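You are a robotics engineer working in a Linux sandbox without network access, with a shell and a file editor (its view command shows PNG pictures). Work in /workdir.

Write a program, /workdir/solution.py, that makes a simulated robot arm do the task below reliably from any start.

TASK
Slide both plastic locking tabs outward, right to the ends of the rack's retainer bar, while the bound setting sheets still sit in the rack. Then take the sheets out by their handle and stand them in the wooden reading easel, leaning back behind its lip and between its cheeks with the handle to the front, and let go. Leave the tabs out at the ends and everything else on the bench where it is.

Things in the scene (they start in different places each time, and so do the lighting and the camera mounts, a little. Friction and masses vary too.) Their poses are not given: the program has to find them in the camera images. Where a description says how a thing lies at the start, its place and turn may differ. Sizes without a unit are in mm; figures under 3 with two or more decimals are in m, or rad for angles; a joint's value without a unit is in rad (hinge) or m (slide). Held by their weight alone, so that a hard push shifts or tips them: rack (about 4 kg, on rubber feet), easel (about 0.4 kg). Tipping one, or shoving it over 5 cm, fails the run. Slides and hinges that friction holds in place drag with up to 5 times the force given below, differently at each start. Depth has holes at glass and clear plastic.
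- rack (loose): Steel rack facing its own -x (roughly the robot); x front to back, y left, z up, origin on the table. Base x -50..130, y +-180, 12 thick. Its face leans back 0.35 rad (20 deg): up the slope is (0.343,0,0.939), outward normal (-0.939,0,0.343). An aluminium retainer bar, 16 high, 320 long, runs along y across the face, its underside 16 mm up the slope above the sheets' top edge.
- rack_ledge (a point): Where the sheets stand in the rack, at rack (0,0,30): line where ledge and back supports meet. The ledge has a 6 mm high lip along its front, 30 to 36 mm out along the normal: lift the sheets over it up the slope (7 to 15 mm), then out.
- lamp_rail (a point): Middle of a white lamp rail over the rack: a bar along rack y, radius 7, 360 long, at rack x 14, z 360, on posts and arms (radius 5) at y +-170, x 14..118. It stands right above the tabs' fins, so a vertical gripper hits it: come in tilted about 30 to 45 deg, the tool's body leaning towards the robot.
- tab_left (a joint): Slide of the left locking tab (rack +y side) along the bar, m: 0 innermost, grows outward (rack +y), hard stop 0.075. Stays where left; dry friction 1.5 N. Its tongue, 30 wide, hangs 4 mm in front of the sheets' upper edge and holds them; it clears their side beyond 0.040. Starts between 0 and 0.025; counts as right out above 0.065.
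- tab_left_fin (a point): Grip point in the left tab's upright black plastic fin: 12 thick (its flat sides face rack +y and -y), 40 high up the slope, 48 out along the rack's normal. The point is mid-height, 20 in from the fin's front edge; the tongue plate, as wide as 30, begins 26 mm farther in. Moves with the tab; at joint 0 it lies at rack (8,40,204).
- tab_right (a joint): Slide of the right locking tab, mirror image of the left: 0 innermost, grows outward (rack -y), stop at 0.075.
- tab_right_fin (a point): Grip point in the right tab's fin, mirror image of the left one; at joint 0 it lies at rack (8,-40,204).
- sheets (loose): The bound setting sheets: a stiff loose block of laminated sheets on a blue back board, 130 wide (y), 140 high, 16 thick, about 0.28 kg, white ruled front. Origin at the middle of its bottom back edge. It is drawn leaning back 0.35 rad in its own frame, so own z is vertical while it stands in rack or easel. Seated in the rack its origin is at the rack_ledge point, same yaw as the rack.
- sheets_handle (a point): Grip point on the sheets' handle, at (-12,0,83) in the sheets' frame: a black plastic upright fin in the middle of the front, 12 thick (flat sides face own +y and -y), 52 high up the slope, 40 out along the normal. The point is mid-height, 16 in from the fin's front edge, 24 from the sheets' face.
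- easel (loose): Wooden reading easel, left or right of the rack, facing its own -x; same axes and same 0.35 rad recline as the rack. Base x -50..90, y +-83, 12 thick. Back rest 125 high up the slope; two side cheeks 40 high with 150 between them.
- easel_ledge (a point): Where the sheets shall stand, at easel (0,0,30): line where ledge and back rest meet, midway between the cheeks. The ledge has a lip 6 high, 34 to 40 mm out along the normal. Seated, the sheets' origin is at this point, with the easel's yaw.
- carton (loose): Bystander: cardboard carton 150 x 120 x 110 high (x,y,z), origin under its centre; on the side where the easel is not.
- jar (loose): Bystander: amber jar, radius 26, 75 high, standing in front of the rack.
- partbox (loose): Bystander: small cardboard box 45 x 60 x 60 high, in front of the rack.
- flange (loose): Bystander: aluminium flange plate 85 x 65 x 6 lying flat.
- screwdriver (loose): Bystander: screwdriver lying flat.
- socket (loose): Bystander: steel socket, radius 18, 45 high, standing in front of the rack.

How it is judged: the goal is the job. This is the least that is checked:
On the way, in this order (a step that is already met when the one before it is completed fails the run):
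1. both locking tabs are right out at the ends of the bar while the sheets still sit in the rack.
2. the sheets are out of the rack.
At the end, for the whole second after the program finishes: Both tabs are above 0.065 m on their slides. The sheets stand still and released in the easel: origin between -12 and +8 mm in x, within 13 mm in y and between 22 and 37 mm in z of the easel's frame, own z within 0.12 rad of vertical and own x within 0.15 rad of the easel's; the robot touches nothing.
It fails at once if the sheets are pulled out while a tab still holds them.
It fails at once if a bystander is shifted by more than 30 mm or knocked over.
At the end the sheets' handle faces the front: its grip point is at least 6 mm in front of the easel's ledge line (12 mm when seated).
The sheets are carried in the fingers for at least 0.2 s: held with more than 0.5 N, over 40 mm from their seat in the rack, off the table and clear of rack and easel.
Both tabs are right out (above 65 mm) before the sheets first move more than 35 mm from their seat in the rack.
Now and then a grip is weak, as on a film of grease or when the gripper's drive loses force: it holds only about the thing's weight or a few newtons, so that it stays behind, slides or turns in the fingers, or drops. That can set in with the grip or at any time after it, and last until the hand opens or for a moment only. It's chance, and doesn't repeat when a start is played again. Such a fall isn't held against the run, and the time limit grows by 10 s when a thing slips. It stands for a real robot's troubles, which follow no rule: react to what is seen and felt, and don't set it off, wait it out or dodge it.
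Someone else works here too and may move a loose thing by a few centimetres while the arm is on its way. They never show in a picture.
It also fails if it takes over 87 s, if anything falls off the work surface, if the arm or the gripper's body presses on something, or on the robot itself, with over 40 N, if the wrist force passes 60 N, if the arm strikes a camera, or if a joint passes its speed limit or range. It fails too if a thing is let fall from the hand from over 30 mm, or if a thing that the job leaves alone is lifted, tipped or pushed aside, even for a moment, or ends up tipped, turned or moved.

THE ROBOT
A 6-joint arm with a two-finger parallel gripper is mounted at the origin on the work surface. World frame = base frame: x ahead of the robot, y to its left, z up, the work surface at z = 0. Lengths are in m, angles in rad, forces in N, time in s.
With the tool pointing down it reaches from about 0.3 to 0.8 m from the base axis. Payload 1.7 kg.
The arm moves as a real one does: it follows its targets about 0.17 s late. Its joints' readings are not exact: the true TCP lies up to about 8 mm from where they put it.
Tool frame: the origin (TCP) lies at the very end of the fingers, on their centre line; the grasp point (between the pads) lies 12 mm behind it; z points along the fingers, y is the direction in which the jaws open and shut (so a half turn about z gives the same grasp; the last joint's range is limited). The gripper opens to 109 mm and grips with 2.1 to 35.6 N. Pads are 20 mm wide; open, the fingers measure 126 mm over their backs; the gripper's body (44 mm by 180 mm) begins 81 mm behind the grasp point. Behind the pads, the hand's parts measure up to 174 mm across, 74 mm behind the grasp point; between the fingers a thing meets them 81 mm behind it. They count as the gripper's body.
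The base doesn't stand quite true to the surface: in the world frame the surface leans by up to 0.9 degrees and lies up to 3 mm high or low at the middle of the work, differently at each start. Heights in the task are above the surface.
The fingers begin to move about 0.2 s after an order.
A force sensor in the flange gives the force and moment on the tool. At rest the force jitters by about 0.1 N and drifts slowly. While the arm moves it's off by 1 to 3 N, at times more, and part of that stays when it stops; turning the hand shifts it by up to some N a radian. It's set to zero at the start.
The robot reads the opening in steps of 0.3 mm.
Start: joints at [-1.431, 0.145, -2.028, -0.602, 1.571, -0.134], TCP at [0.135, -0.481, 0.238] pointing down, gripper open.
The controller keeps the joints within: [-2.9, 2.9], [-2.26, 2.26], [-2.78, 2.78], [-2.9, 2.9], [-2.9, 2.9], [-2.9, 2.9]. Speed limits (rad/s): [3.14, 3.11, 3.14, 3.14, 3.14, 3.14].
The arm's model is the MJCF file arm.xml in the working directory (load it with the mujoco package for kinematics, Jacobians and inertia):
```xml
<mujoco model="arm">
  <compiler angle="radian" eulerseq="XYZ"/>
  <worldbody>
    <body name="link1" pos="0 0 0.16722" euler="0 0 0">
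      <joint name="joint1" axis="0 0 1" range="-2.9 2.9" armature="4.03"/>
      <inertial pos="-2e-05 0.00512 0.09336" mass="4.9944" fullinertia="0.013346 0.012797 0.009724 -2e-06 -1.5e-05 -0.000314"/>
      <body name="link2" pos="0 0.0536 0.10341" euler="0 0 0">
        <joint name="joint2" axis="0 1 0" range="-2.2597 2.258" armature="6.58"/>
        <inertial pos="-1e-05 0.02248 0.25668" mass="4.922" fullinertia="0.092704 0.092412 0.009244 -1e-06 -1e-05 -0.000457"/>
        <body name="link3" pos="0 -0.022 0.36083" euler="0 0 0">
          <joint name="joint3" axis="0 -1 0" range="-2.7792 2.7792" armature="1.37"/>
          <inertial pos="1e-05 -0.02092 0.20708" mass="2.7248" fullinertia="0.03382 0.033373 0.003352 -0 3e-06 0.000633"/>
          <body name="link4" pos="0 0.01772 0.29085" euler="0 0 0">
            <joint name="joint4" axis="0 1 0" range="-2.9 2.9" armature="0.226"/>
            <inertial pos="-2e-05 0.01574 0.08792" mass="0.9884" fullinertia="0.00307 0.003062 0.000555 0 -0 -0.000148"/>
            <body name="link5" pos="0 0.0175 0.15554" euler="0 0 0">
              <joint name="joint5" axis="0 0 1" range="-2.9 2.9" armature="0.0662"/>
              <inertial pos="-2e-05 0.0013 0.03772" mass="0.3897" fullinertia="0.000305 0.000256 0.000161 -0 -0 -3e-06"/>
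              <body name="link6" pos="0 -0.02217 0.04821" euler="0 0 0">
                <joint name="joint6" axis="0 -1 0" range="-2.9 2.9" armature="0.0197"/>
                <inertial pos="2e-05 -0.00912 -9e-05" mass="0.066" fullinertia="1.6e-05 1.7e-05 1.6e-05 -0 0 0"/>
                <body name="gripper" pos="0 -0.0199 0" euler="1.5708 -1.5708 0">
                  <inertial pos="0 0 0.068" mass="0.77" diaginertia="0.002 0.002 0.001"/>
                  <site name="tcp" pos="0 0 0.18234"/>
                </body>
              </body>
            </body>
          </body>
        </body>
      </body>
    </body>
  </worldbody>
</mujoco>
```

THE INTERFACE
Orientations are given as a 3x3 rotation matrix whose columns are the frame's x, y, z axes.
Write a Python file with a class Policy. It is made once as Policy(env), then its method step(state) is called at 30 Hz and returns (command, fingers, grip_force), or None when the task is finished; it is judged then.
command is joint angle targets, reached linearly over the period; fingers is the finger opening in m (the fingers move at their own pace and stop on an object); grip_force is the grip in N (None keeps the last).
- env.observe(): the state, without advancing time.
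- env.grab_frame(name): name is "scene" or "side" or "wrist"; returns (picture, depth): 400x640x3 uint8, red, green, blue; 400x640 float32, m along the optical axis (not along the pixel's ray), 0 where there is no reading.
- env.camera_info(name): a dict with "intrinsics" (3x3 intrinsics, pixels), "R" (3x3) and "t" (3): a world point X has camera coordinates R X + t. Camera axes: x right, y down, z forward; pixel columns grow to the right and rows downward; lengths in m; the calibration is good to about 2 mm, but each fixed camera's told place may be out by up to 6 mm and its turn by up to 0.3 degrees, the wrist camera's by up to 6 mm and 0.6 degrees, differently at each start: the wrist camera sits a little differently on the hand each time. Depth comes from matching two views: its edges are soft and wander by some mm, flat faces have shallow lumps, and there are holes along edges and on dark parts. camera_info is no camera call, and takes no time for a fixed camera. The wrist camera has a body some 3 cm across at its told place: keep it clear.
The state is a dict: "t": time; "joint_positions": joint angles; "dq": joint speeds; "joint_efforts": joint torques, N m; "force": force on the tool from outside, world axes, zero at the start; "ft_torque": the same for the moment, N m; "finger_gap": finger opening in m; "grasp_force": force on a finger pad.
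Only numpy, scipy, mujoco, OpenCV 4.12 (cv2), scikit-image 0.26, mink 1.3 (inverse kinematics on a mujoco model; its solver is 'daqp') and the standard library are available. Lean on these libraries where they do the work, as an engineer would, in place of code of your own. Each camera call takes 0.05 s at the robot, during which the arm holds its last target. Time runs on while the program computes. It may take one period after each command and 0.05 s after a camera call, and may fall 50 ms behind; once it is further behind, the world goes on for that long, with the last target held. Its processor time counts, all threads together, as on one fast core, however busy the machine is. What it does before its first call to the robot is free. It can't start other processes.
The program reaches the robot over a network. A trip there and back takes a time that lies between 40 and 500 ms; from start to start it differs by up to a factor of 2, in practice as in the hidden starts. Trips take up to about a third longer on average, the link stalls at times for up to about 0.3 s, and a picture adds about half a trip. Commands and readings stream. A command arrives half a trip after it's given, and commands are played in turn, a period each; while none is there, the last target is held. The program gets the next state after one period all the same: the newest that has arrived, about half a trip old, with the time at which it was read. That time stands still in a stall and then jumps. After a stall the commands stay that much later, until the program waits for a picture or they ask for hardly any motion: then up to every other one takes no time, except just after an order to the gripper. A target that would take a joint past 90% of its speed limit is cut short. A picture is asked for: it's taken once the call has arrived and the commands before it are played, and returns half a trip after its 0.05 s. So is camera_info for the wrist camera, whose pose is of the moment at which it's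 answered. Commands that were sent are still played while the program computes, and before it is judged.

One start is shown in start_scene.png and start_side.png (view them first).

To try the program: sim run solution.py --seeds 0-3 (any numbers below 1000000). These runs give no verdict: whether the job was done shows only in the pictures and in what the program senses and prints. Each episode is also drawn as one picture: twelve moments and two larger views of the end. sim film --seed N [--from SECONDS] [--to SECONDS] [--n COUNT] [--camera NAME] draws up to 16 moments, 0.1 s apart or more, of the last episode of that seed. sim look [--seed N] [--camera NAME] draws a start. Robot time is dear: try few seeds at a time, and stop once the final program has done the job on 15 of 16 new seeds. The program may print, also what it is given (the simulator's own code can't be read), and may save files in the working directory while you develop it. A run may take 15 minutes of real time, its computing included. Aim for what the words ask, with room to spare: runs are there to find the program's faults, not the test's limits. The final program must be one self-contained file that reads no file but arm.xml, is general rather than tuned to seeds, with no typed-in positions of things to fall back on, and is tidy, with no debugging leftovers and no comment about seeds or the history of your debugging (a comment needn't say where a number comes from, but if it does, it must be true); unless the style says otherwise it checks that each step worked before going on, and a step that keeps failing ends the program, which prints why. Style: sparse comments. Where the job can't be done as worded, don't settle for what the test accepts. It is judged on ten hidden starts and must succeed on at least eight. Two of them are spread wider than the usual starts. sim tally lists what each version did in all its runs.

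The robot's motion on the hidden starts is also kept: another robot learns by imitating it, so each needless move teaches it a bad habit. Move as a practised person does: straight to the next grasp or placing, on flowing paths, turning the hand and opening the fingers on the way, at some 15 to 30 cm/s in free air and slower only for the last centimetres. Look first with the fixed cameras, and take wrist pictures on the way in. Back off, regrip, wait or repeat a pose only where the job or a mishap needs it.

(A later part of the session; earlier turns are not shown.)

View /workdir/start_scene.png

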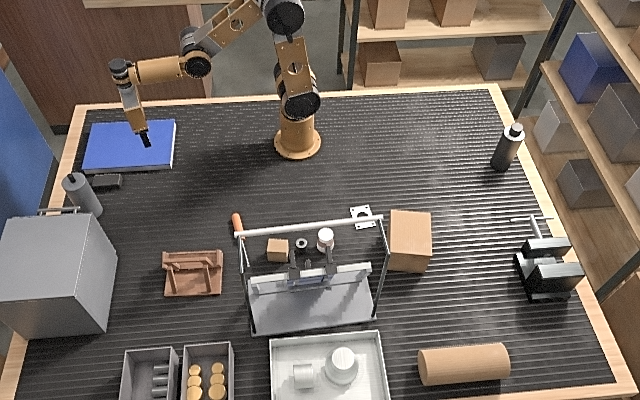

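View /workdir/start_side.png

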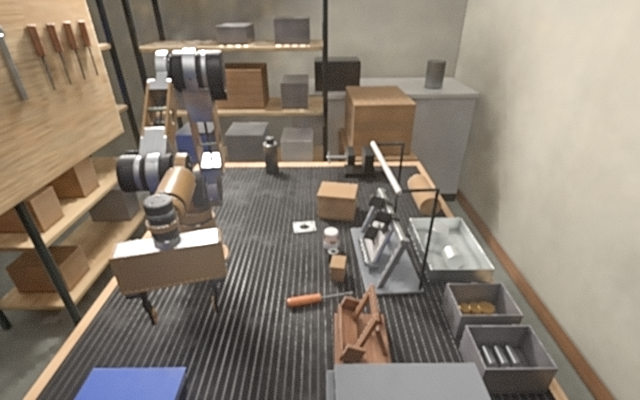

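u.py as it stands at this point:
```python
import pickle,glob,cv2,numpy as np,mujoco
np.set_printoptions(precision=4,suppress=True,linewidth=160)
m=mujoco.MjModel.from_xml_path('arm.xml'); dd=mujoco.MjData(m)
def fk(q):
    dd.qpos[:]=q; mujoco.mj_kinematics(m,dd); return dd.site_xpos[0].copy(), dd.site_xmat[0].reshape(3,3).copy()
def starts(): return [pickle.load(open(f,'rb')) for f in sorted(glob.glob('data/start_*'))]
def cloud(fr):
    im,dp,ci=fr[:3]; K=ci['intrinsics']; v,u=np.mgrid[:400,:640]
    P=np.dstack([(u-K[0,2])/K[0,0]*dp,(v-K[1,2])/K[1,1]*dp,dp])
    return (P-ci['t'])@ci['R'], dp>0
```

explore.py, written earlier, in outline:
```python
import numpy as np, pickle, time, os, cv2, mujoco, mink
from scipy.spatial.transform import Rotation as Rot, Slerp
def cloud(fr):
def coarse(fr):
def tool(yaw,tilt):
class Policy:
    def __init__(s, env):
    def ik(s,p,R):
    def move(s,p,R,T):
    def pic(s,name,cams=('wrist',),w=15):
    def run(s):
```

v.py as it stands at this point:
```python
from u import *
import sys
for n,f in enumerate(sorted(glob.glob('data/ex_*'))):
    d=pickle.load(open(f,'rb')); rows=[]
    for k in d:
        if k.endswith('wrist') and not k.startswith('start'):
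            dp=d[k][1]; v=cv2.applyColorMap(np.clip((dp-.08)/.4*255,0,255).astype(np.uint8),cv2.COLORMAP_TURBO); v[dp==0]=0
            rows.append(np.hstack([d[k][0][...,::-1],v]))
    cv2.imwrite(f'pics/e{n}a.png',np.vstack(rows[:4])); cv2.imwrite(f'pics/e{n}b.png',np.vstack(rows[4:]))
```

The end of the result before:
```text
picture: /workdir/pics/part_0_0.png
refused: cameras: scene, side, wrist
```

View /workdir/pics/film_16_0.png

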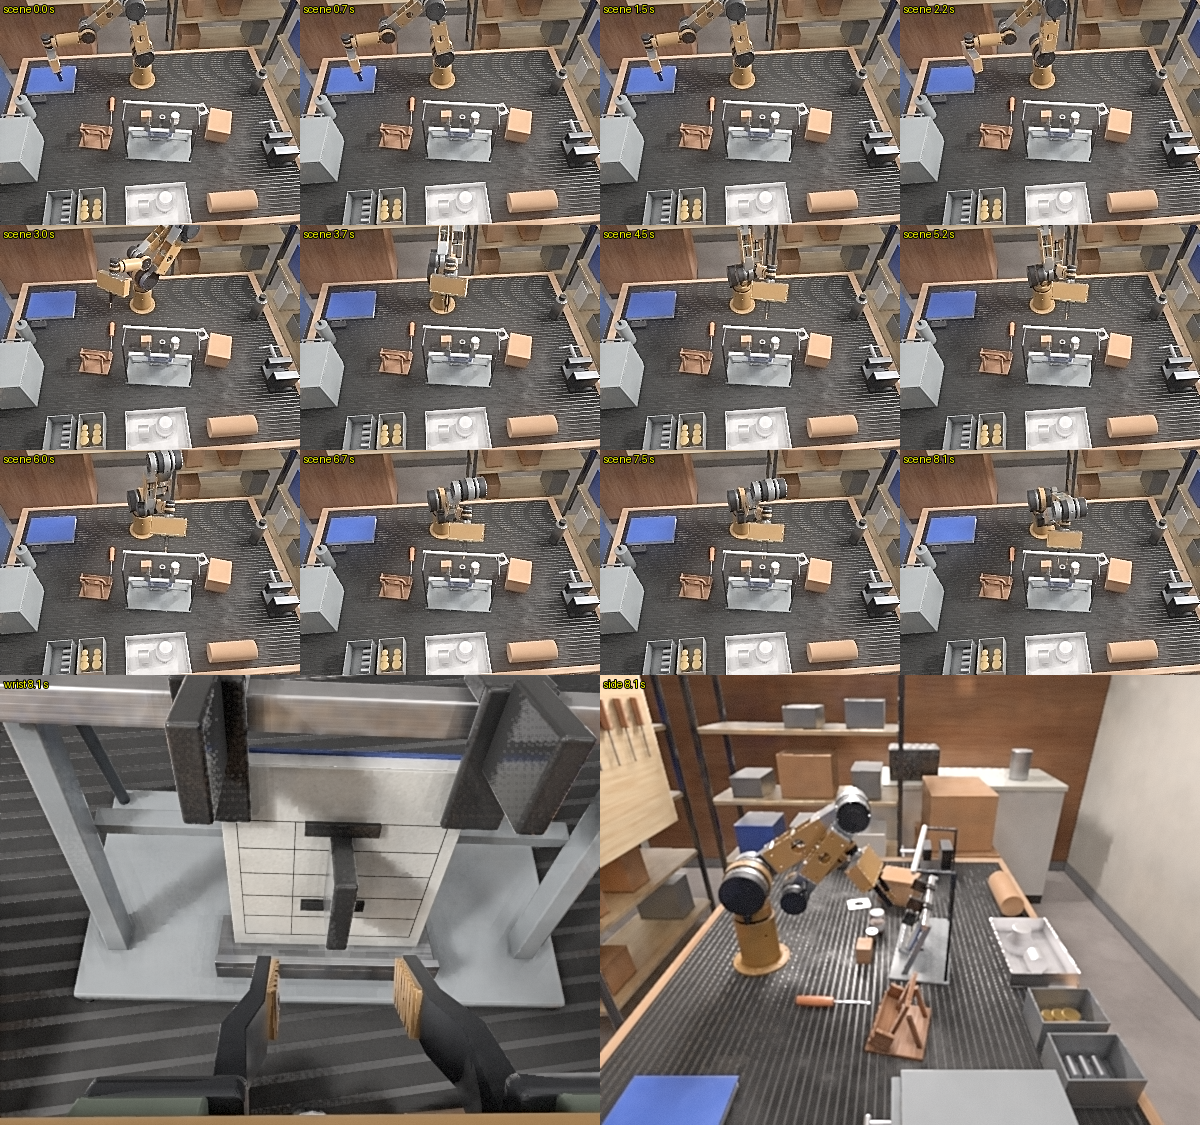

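```bash
cd /workdir; sim film --seed 0 --from 8.1 --to 8.13 --n 1 --camera side; python -c "
import cv2
a=cv2.imread('pics/part_0_0.png');print(a.shape)
a=cv2.imread('pics/film_16_0.png')[750:1050,680:1020];cv2.imwrite('pics/z.png',cv2.resize(a,None,fx=4,fy=4,interpolation=cv2.INTER_CUBIC))"
```

View /workdir/pics/z.png

```text
picture: /workdir/pics/part_1_0.png
(900, 1200, 3)
```

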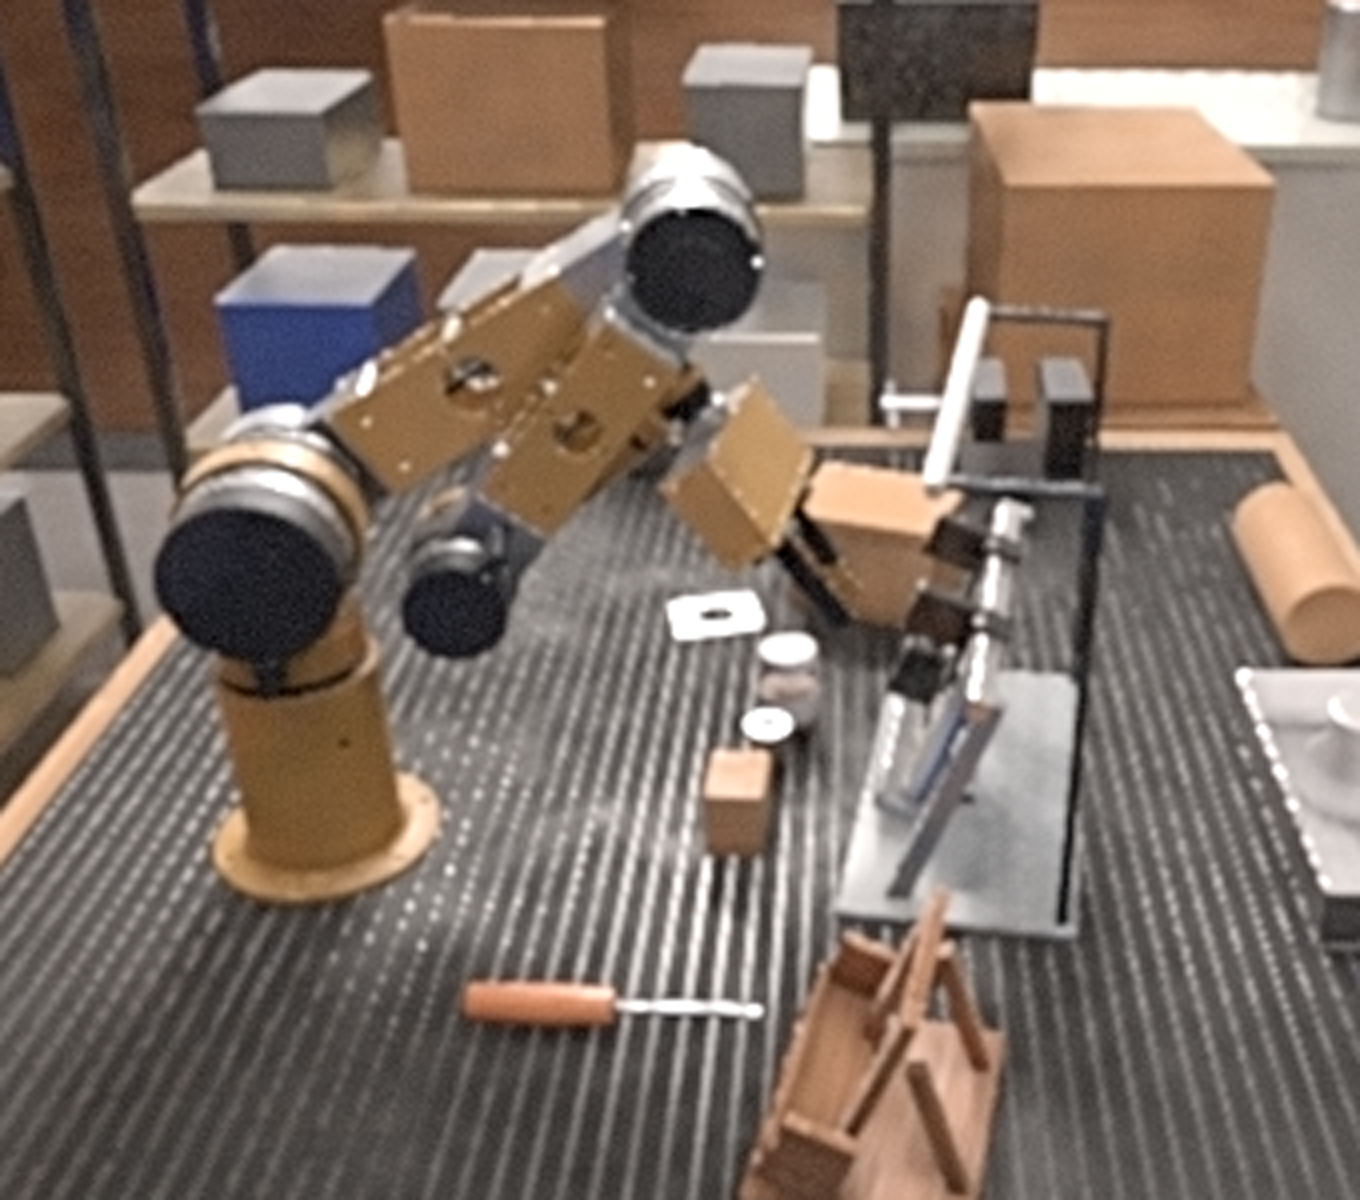

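```bash
cd /workdir; cat > k.py <<'E'
from u import *
import mink
from explore import tool
from scipy.spatial.transform import Rotation as Rot
c=mink.Configuration(m); task=mink.FrameTask('tcp','site',1,.3)
def ik(p,R,q0=(0,.5,-2.4,-2,1.57,0),lim=True):
    c.update(np.array(q0,float))
    task.set_target(mink.SE3.from_rotation_and_translation(mink.SO3.from_matrix(R),np.array(p,float)))
    for i in range(40): c.integrate_inplace(mink.solve_ik(c,[task],1,'daqp',1e-4,limits=None if lim else []),1)
    return c.q.copy(), np.linalg.norm(fk(c.q)[0]-p)
if __name__=='__main__':
  print(ik([.4715-.07,.0697+.009,.17],tool(-.127,.65)))
  for X in (.43,.46,.50,.62):
    for name,(x,z),ts in [('look',(-.06,.3),(25,30,35,40)),('tab',(.005,.2),(30,35,40)),('prehandle',(-.045,.17),(15,20,25,30)),('handle',(-.005,.103),(15,20,25,30,35)),('out45',(-.045,.13),(15,20,25,30)),('out80',(-.075,.16),(10,15,20,25,30))]:
        s=''
        for t in ts:
            q,e=ik([X+x,0,z],tool(0,np.radians(t)),lim=False); s+=f' | {t}: {q[1]:.2f} {q[2]:.2f} {q[3]:.2f}'+(' X' if e>1e-3 else '')
        print(X,name.ljust(9),s)
E
python k.py
```

```text
(array([ 0.1249,  1.0581, -2.7792, -2.9   ,  1.4085,  0.2023]), np.float64(0.015755404248365763))
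0.43 look       | 25: -0.42 -2.66 -1.10 | 30: -0.36 -2.75 -1.33 | 35: -0.23 -2.85 -1.64 | 40: 0.02 -2.95 -2.08
0.43 tab        | 30: 0.53 -2.76 -2.24 | 35: 0.74 -2.80 -2.57 | 40: 0.95 -2.81 -2.87
0.43 prehandle  | 15: 0.22 -2.77 -1.68 | 20: 0.41 -2.85 -2.03 | 25: 0.70 -2.93 -2.48 | 30: 1.08 -2.98 -3.00
0.43 handle     | 15: 0.68 -2.68 -2.04 | 20: 0.84 -2.72 -2.34 | 25: 1.03 -2.74 -2.63 | 30: 1.21 -2.74 -2.89 | 35: 1.36 -2.71 -3.09
0.43 out45      | 15: 0.55 -2.82 -2.05 | 20: 0.80 -2.88 -2.45 | 25: 1.10 -2.92 -2.88 | 30: 1.38 -2.93 -3.25
0.43 out80      | 10: 0.11 -2.79 -1.51 | 15: 0.30 -2.89 -1.87 | 20: 0.65 -3.00 -2.42 | 25: 1.42 -3.14 -3.41 X | 30: 2.00 -3.20 -4.13 X
0.46 look       | 25: -0.28 -2.60 -1.18 | 30: -0.22 -2.69 -1.41 | 35: -0.10 -2.78 -1.70 | 40: 0.10 -2.86 -2.07
0.46 tab        | 30: 0.52 -2.66 -2.12 | 35: 0.68 -2.69 -2.39 | 40: 0.84 -2.70 -2.66
0.46 prehandle  | 15: 0.26 -2.67 -1.62 | 20: 0.40 -2.74 -1.91 | 25: 0.59 -2.81 -2.25 | 30: 0.83 -2.85 -2.62
0.46 handle     | 15: 0.65 -2.57 -1.91 | 20: 0.78 -2.62 -2.17 | 25: 0.93 -2.64 -2.43 | 30: 1.08 -2.64 -2.67 | 35: 1.22 -2.62 -2.87
0.46 out45      | 15: 0.51 -2.71 -1.91 | 20: 0.69 -2.77 -2.23 | 25: 0.90 -2.80 -2.56 | 30: 1.11 -2.81 -2.87
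0.46 out80      | 10: 0.17 -2.70 -1.47 | 15: 0.30 -2.79 -1.77 | 20: 0.51 -2.86 -2.14 | 25: 0.81 -2.93 -2.60 | 30: 1.18 -2.98 -3.09
0.5 look       | 25: -0.13 -2.51 -1.23 | 30: -0.07 -2.59 -1.46 | 35: 0.03 -2.67 -1.73 | 40: 0.18 -2.73 -2.02
0.5 tab        | 30: 0.52 -2.52 -1.99 | 35: 0.65 -2.55 -2.22 | 40: 0.78 -2.56 -2.45
0.5 prehandle  | 15: 0.32 -2.54 -1.54 | 20: 0.41 -2.61 -1.79 | 25: 0.55 -2.66 -2.07 | 30: 0.71 -2.70 -2.35
0.5 handle     | 15: 0.65 -2.44 -1.77 | 20: 0.75 -2.48 -2.00 | 25: 0.86 -2.50 -2.23 | 30: 0.99 -2.51 -2.44 | 35: 1.11 -2.50 -2.64
0.5 out45      | 15: 0.51 -2.57 -1.77 | 20: 0.64 -2.62 -2.03 | 25: 0.78 -2.66 -2.30 | 30: 0.94 -2.67 -2.56
0.5 out80      | 10: 0.24 -2.57 -1.41 | 15: 0.33 -2.65 -1.67 | 20: 0.47 -2.72 -1.96 | 25: 0.65 -2.77 -2.28 | 30: 0.86 -2.80 -2.61
0.62 look       | 25: 0.20 -2.16 -1.22 | 30: 0.24 -2.23 -1.42 | 35: 0.30 -2.29 -1.62 | 40: 0.38 -2.34 -1.83
0.62 tab        | 30: 0.64 -2.09 -1.68 | 35: 0.71 -2.12 -1.87 | 40: 0.79 -2.13 -2.04
0.62 prehandle  | 15: 0.50 -2.13 -1.32 | 20: 0.55 -2.19 -1.51 | 25: 0.61 -2.24 -1.71 | 30: 0.69 -2.27 -1.91
0.62 handle     | 15: 0.74 -2.00 -1.44 | 20: 0.80 -2.05 -1.62 | 25: 0.86 -2.08 -1.81 | 30: 0.93 -2.10 -1.98 | 35: 1.01 -2.10 -2.15
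0.62 out45      | 15: 0.62 -2.15 -1.45 | 20: 0.68 -2.20 -1.65 | 25: 0.75 -2.24 -1.85 | 30: 0.83 -2.26 -2.04
0.62 out80      | 10: 0.44 -2.17 -1.21 | 15: 0.48 -2.24 -1.41 | 20: 0.54 -2.30 -1.62 | 25: 0.62 -2.35 -1.83 | 30: 0.71 -2.38 -2.04
```

```bash
cd /workdir; cat > v.py <<'E'
from u import *
D=starts()
t=[cv2.resize(np.hstack([d['wrist'][0][225:345,160:240],d['wrist'][0][225:345,445:525]]),None,fx=3,fy=3,interpolation=cv2.INTER_CUBIC) for d in D]
cv2.imwrite('pics/z.png',np.vstack([np.hstack(t[i:i+4]) for i in (0,4,8)])[...,::-1])
# finger profile in tool frame
d=pickle.load(open('data/ex_0.574_0.024.pkl','rb'))
rows=[]
for k in ('start_wrist','near_wrist'):
    P,ok=cloud(d[k]); p,R=fk(d[k][3]['joint_positions']); s=ok&(d[k][1]<.19); Q=(P[s]-p)@R; C=d[k][0][s]
    A=np.full((600,1000,3),255,np.uint8); B=np.full((600,500,3),255,np.uint8)
    for I,a,o in((A,1,500),(B,0,250)):
        for g in range(0,1000,50): I[g:g+1]=200; I[:,g:g+1]=200
        i=(50-Q[:,2]*5000).astype(int); j=(o+Q[:,a]*5000).astype(int); s=(i>=0)&(i<600)&(j>=0)&(j<I.shape[1]); I[i[s],j[s]]=C[s]
    rows.append(np.hstack([A,B]))
cv2.imwrite('pics/h.png',np.vstack(rows)[...,::-1])
tr=d['tr']
for q,g,st in tr[0:60:3]: print(round(st['t'],3),g,round(st['finger_gap'],4),st['force'].round(1),q[0].round(3),st['joint_positions'][0].round(3))
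E
python v.py
```

View /workdir/pics/z.png

View /workdir/pics/h.png

```text
0.0 0.109 0.1089 [0. 0. 0.] -1.431 -1.431
1.1 0.0 0.1089 [0.  0.2 0. ] -1.429 -1.431
1.192 0.0 0.1089 [-0.   0.2 -0.2] -1.425 -1.431
1.275 0.0 0.1089 [0.1 0.2 0. ] -1.417 -1.431
1.4 0.0 0.1061 [ 0.1 -0.2 -0. ] -1.406 -1.431
1.467 0.0 0.0978 [ 0.1  0.1 -0.4] -1.392 -1.429
1.6 0.0 0.0776 [-0.5  0.7 -0.6] -1.375 -1.42
1.7 0.0 0.062 [-0.5 -0.2 -0. ] -1.354 -1.41
1.758 0.0 0.0529 [-0.6 -0.1  0.3] -1.33 -1.404
1.9 0.0 0.0305 [0.6 0.8 1.1] -1.301 -1.383
1.992 0.0 0.0161 [0.  1.  0.6] -1.268 -1.366
2.1 0.0 0.0025 [0.3 1.4 0.8] -1.231 -1.342
2.208 0.0 0.0006 [1.2 2.8 0.6] -1.188 -1.314
2.3 0.0 0.0006 [1.4 2.4 1.5] -1.139 -1.286
2.383 0.0 0.0006 [0.7 2.8 1.9] -1.085 -1.257
2.5 0.0 0.0006 [1.  3.5 1.8] -1.025 -1.211
2.6 0.0 0.0006 [-0.1  4.   2.3] -0.96 -1.166
2.7 0.0 0.0006 [0.2 3.1 2.9] -0.89 -1.115
2.792 0.0 0.0006 [-0.1  4.4  3.5] -0.817 -1.063
2.9 0.0 0.0006 [-0.7  5.3  2.3] -0.74 -0.996
```

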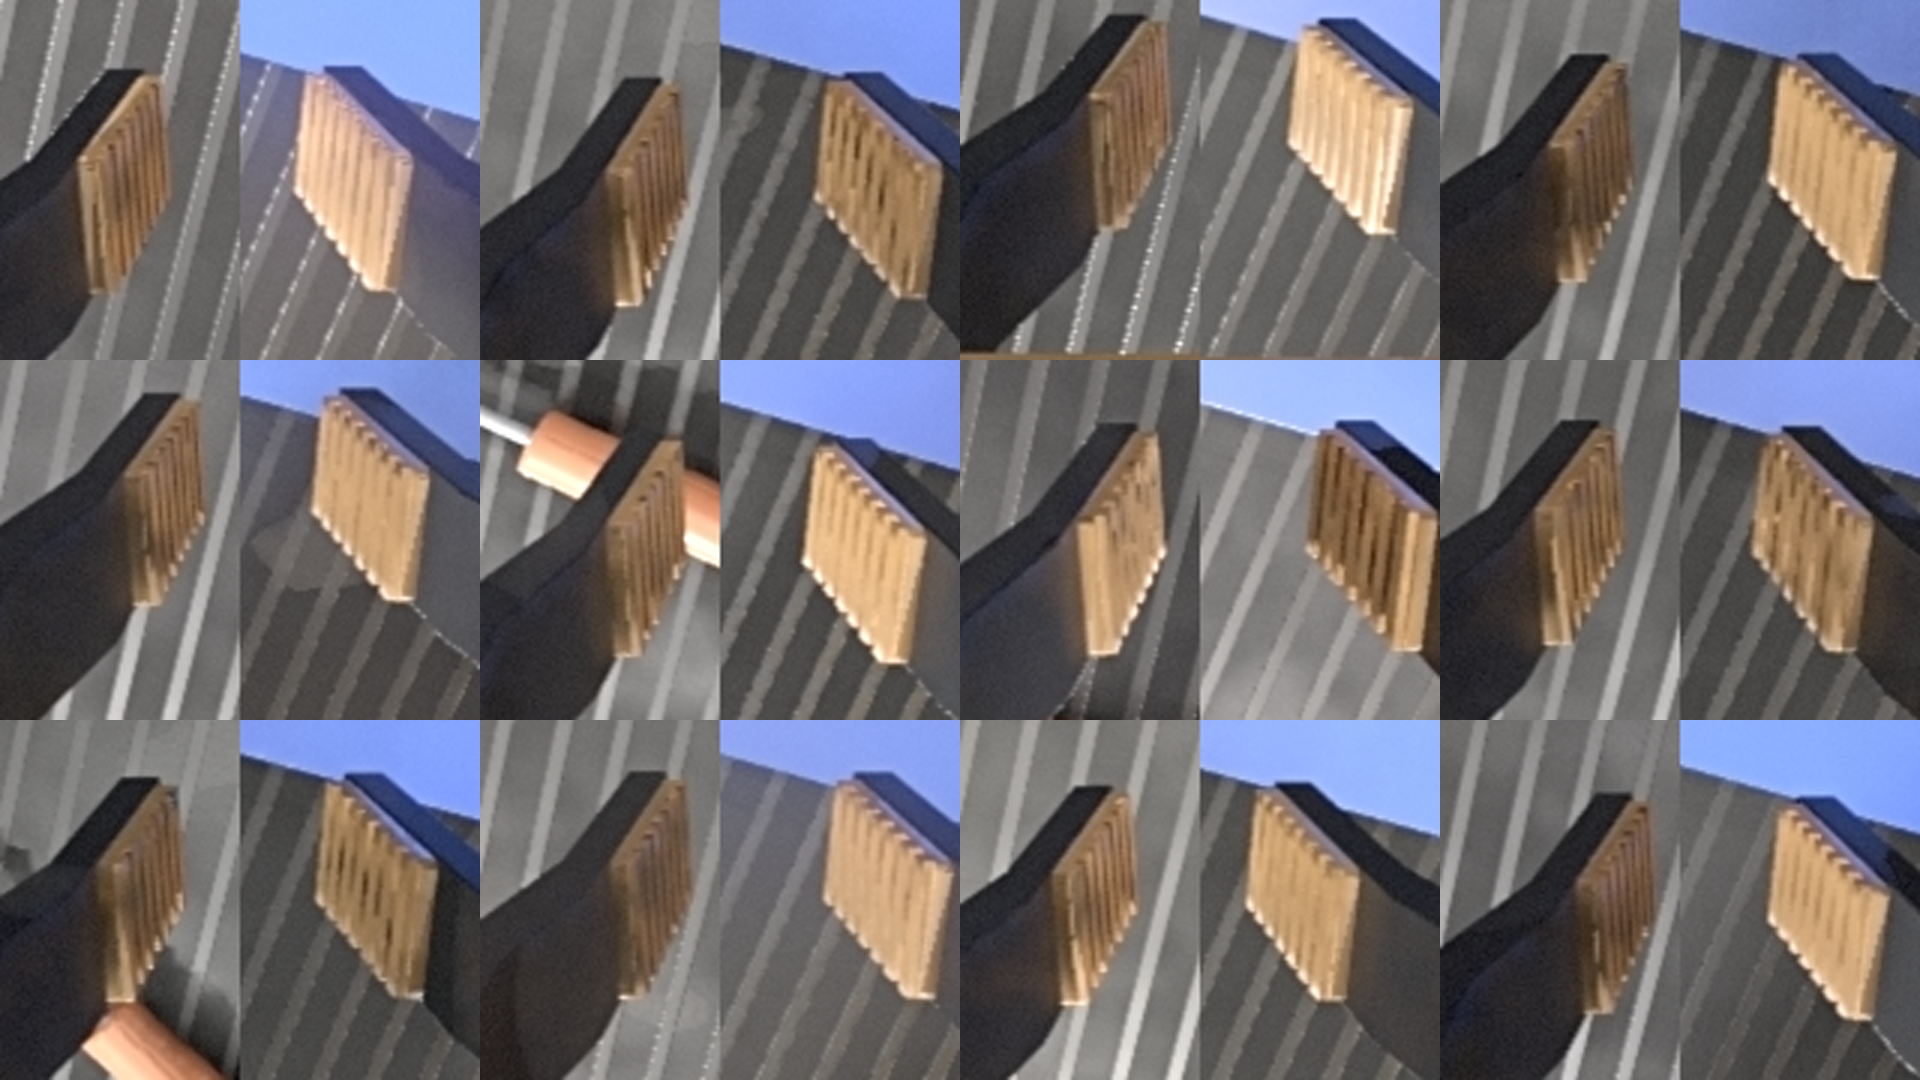

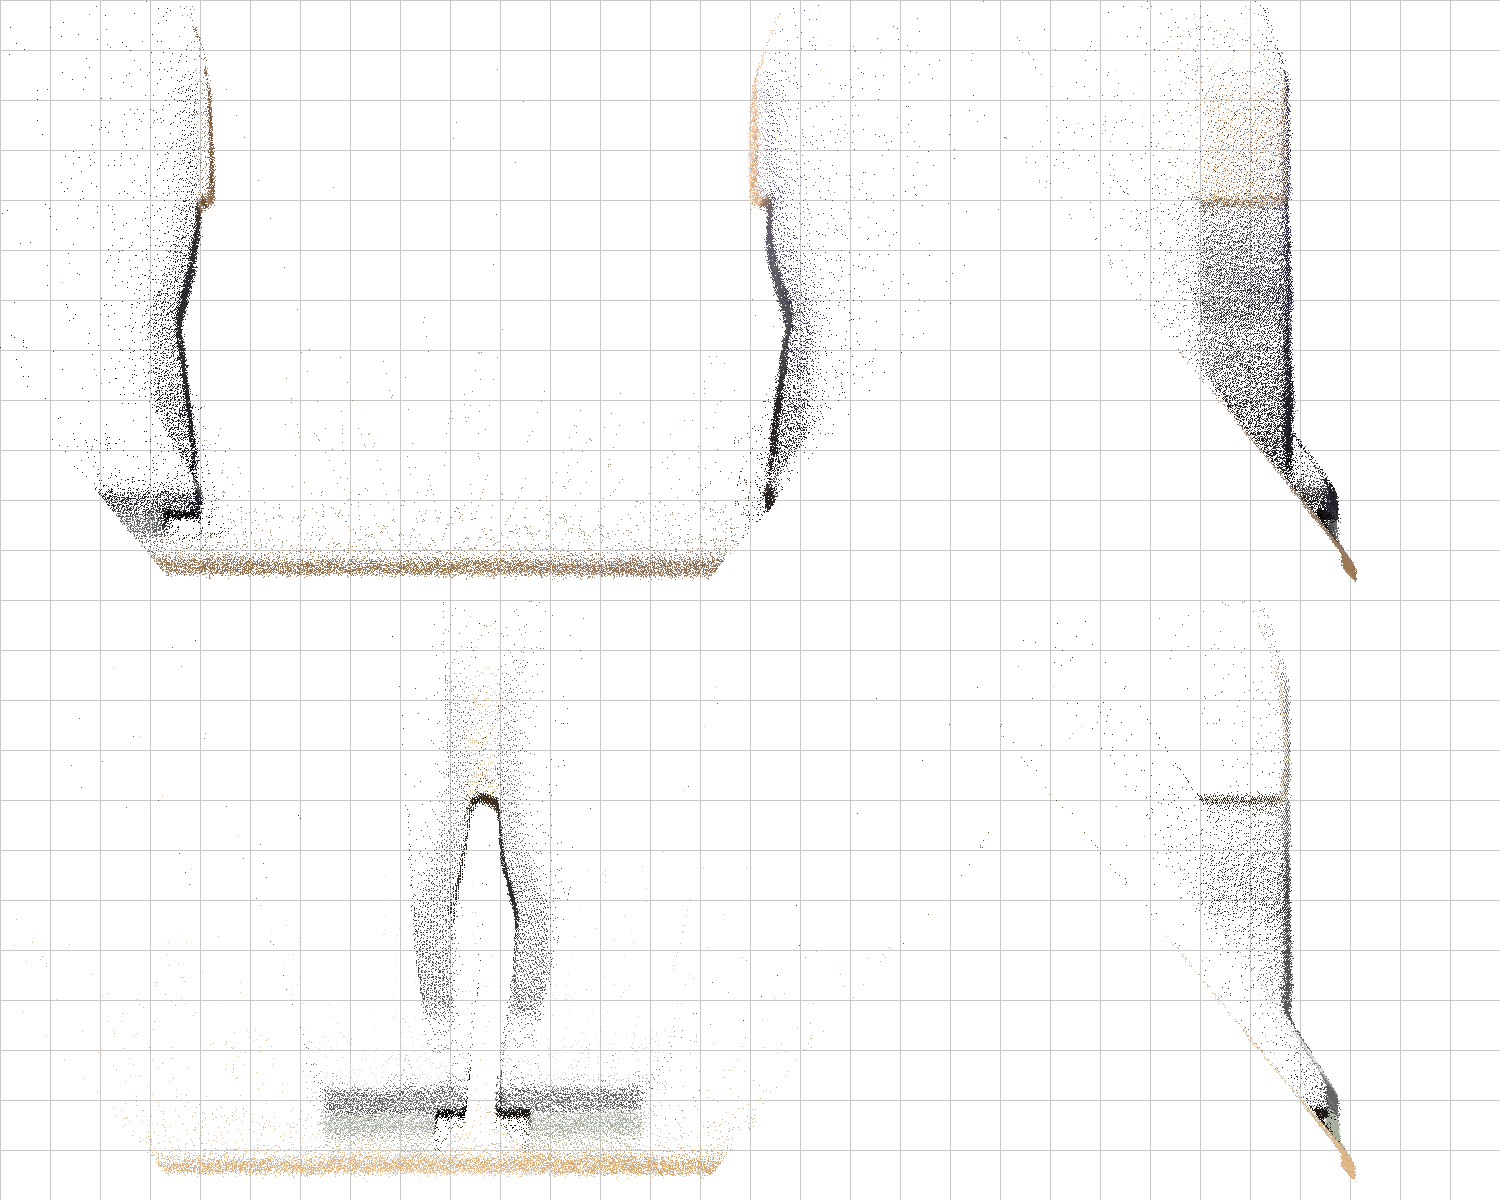

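```bash
cd /workdir; cat > v.py <<'E'
from u import *
from scipy.spatial.transform import Rotation as Rot
d=pickle.load(open('data/ex_0.574_0.024.pkl','rb'))
S=Rot.from_euler('y',.35).as_matrix()
def good(dp):
    k=np.ones((5,5),np.uint8); z=cv2.medianBlur(dp,3)
    return (dp>0)&(cv2.dilate(z,k)-cv2.erode(z,k)<.012)
def show(keys,c,yaw,name,W):
    Rz=Rot.from_euler('z',yaw).as_matrix(); sc=4000
    A=np.full((1000,int(2*W*sc),3),255,np.uint8); B=np.full((1000,900,3),255,np.uint8);
    for I in(A,B):
        I[::40]=210; I[:,::40]=210; I[800]=(255,0,0)
    A[:,int(W*sc)]=(255,0,0); B[:,400]=(255,0,0)
    for k in keys:
        P,ok=cloud(d[k]); ok&=good(d[k][1])&(d[k][1]>.19 if 'handle' not in k else d[k][1]>.1)
        Q=((P[ok]-c)@Rz-[0,0,.03])@S; C=d[k][0][ok]
        s=(abs(Q[:,1])<W)&(Q[:,0]>-.09)&(Q[:,0]<.12); Q=Q[s]; C=C[s]
        i=(800-Q[:,2]*sc).astype(int)
        for I,j,s in((A,(W-Q[:,1])*sc,Q[:,0]<.025),(B,400+Q[:,0]*sc,True)):
            j=j.astype(int); s=s&(i>=0)&(i<1000)&(j>=0)&(j<I.shape[1]); I[i[s],j[s]]=C[s]*.7
    cv2.imwrite(name,np.hstack([A,B])[...,::-1])
show(['near_wrist','handle_wrist','far_wrist'],[.574,.024,0],.144,'pics/h.png',.19)
show(['easel_near_wrist','easel_far_wrist'],[.507,.353,0],.02,'pics/z.png',.11)
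E
python v.py
```

View /workdir/pics/h.png

View /workdir/pics/z.png

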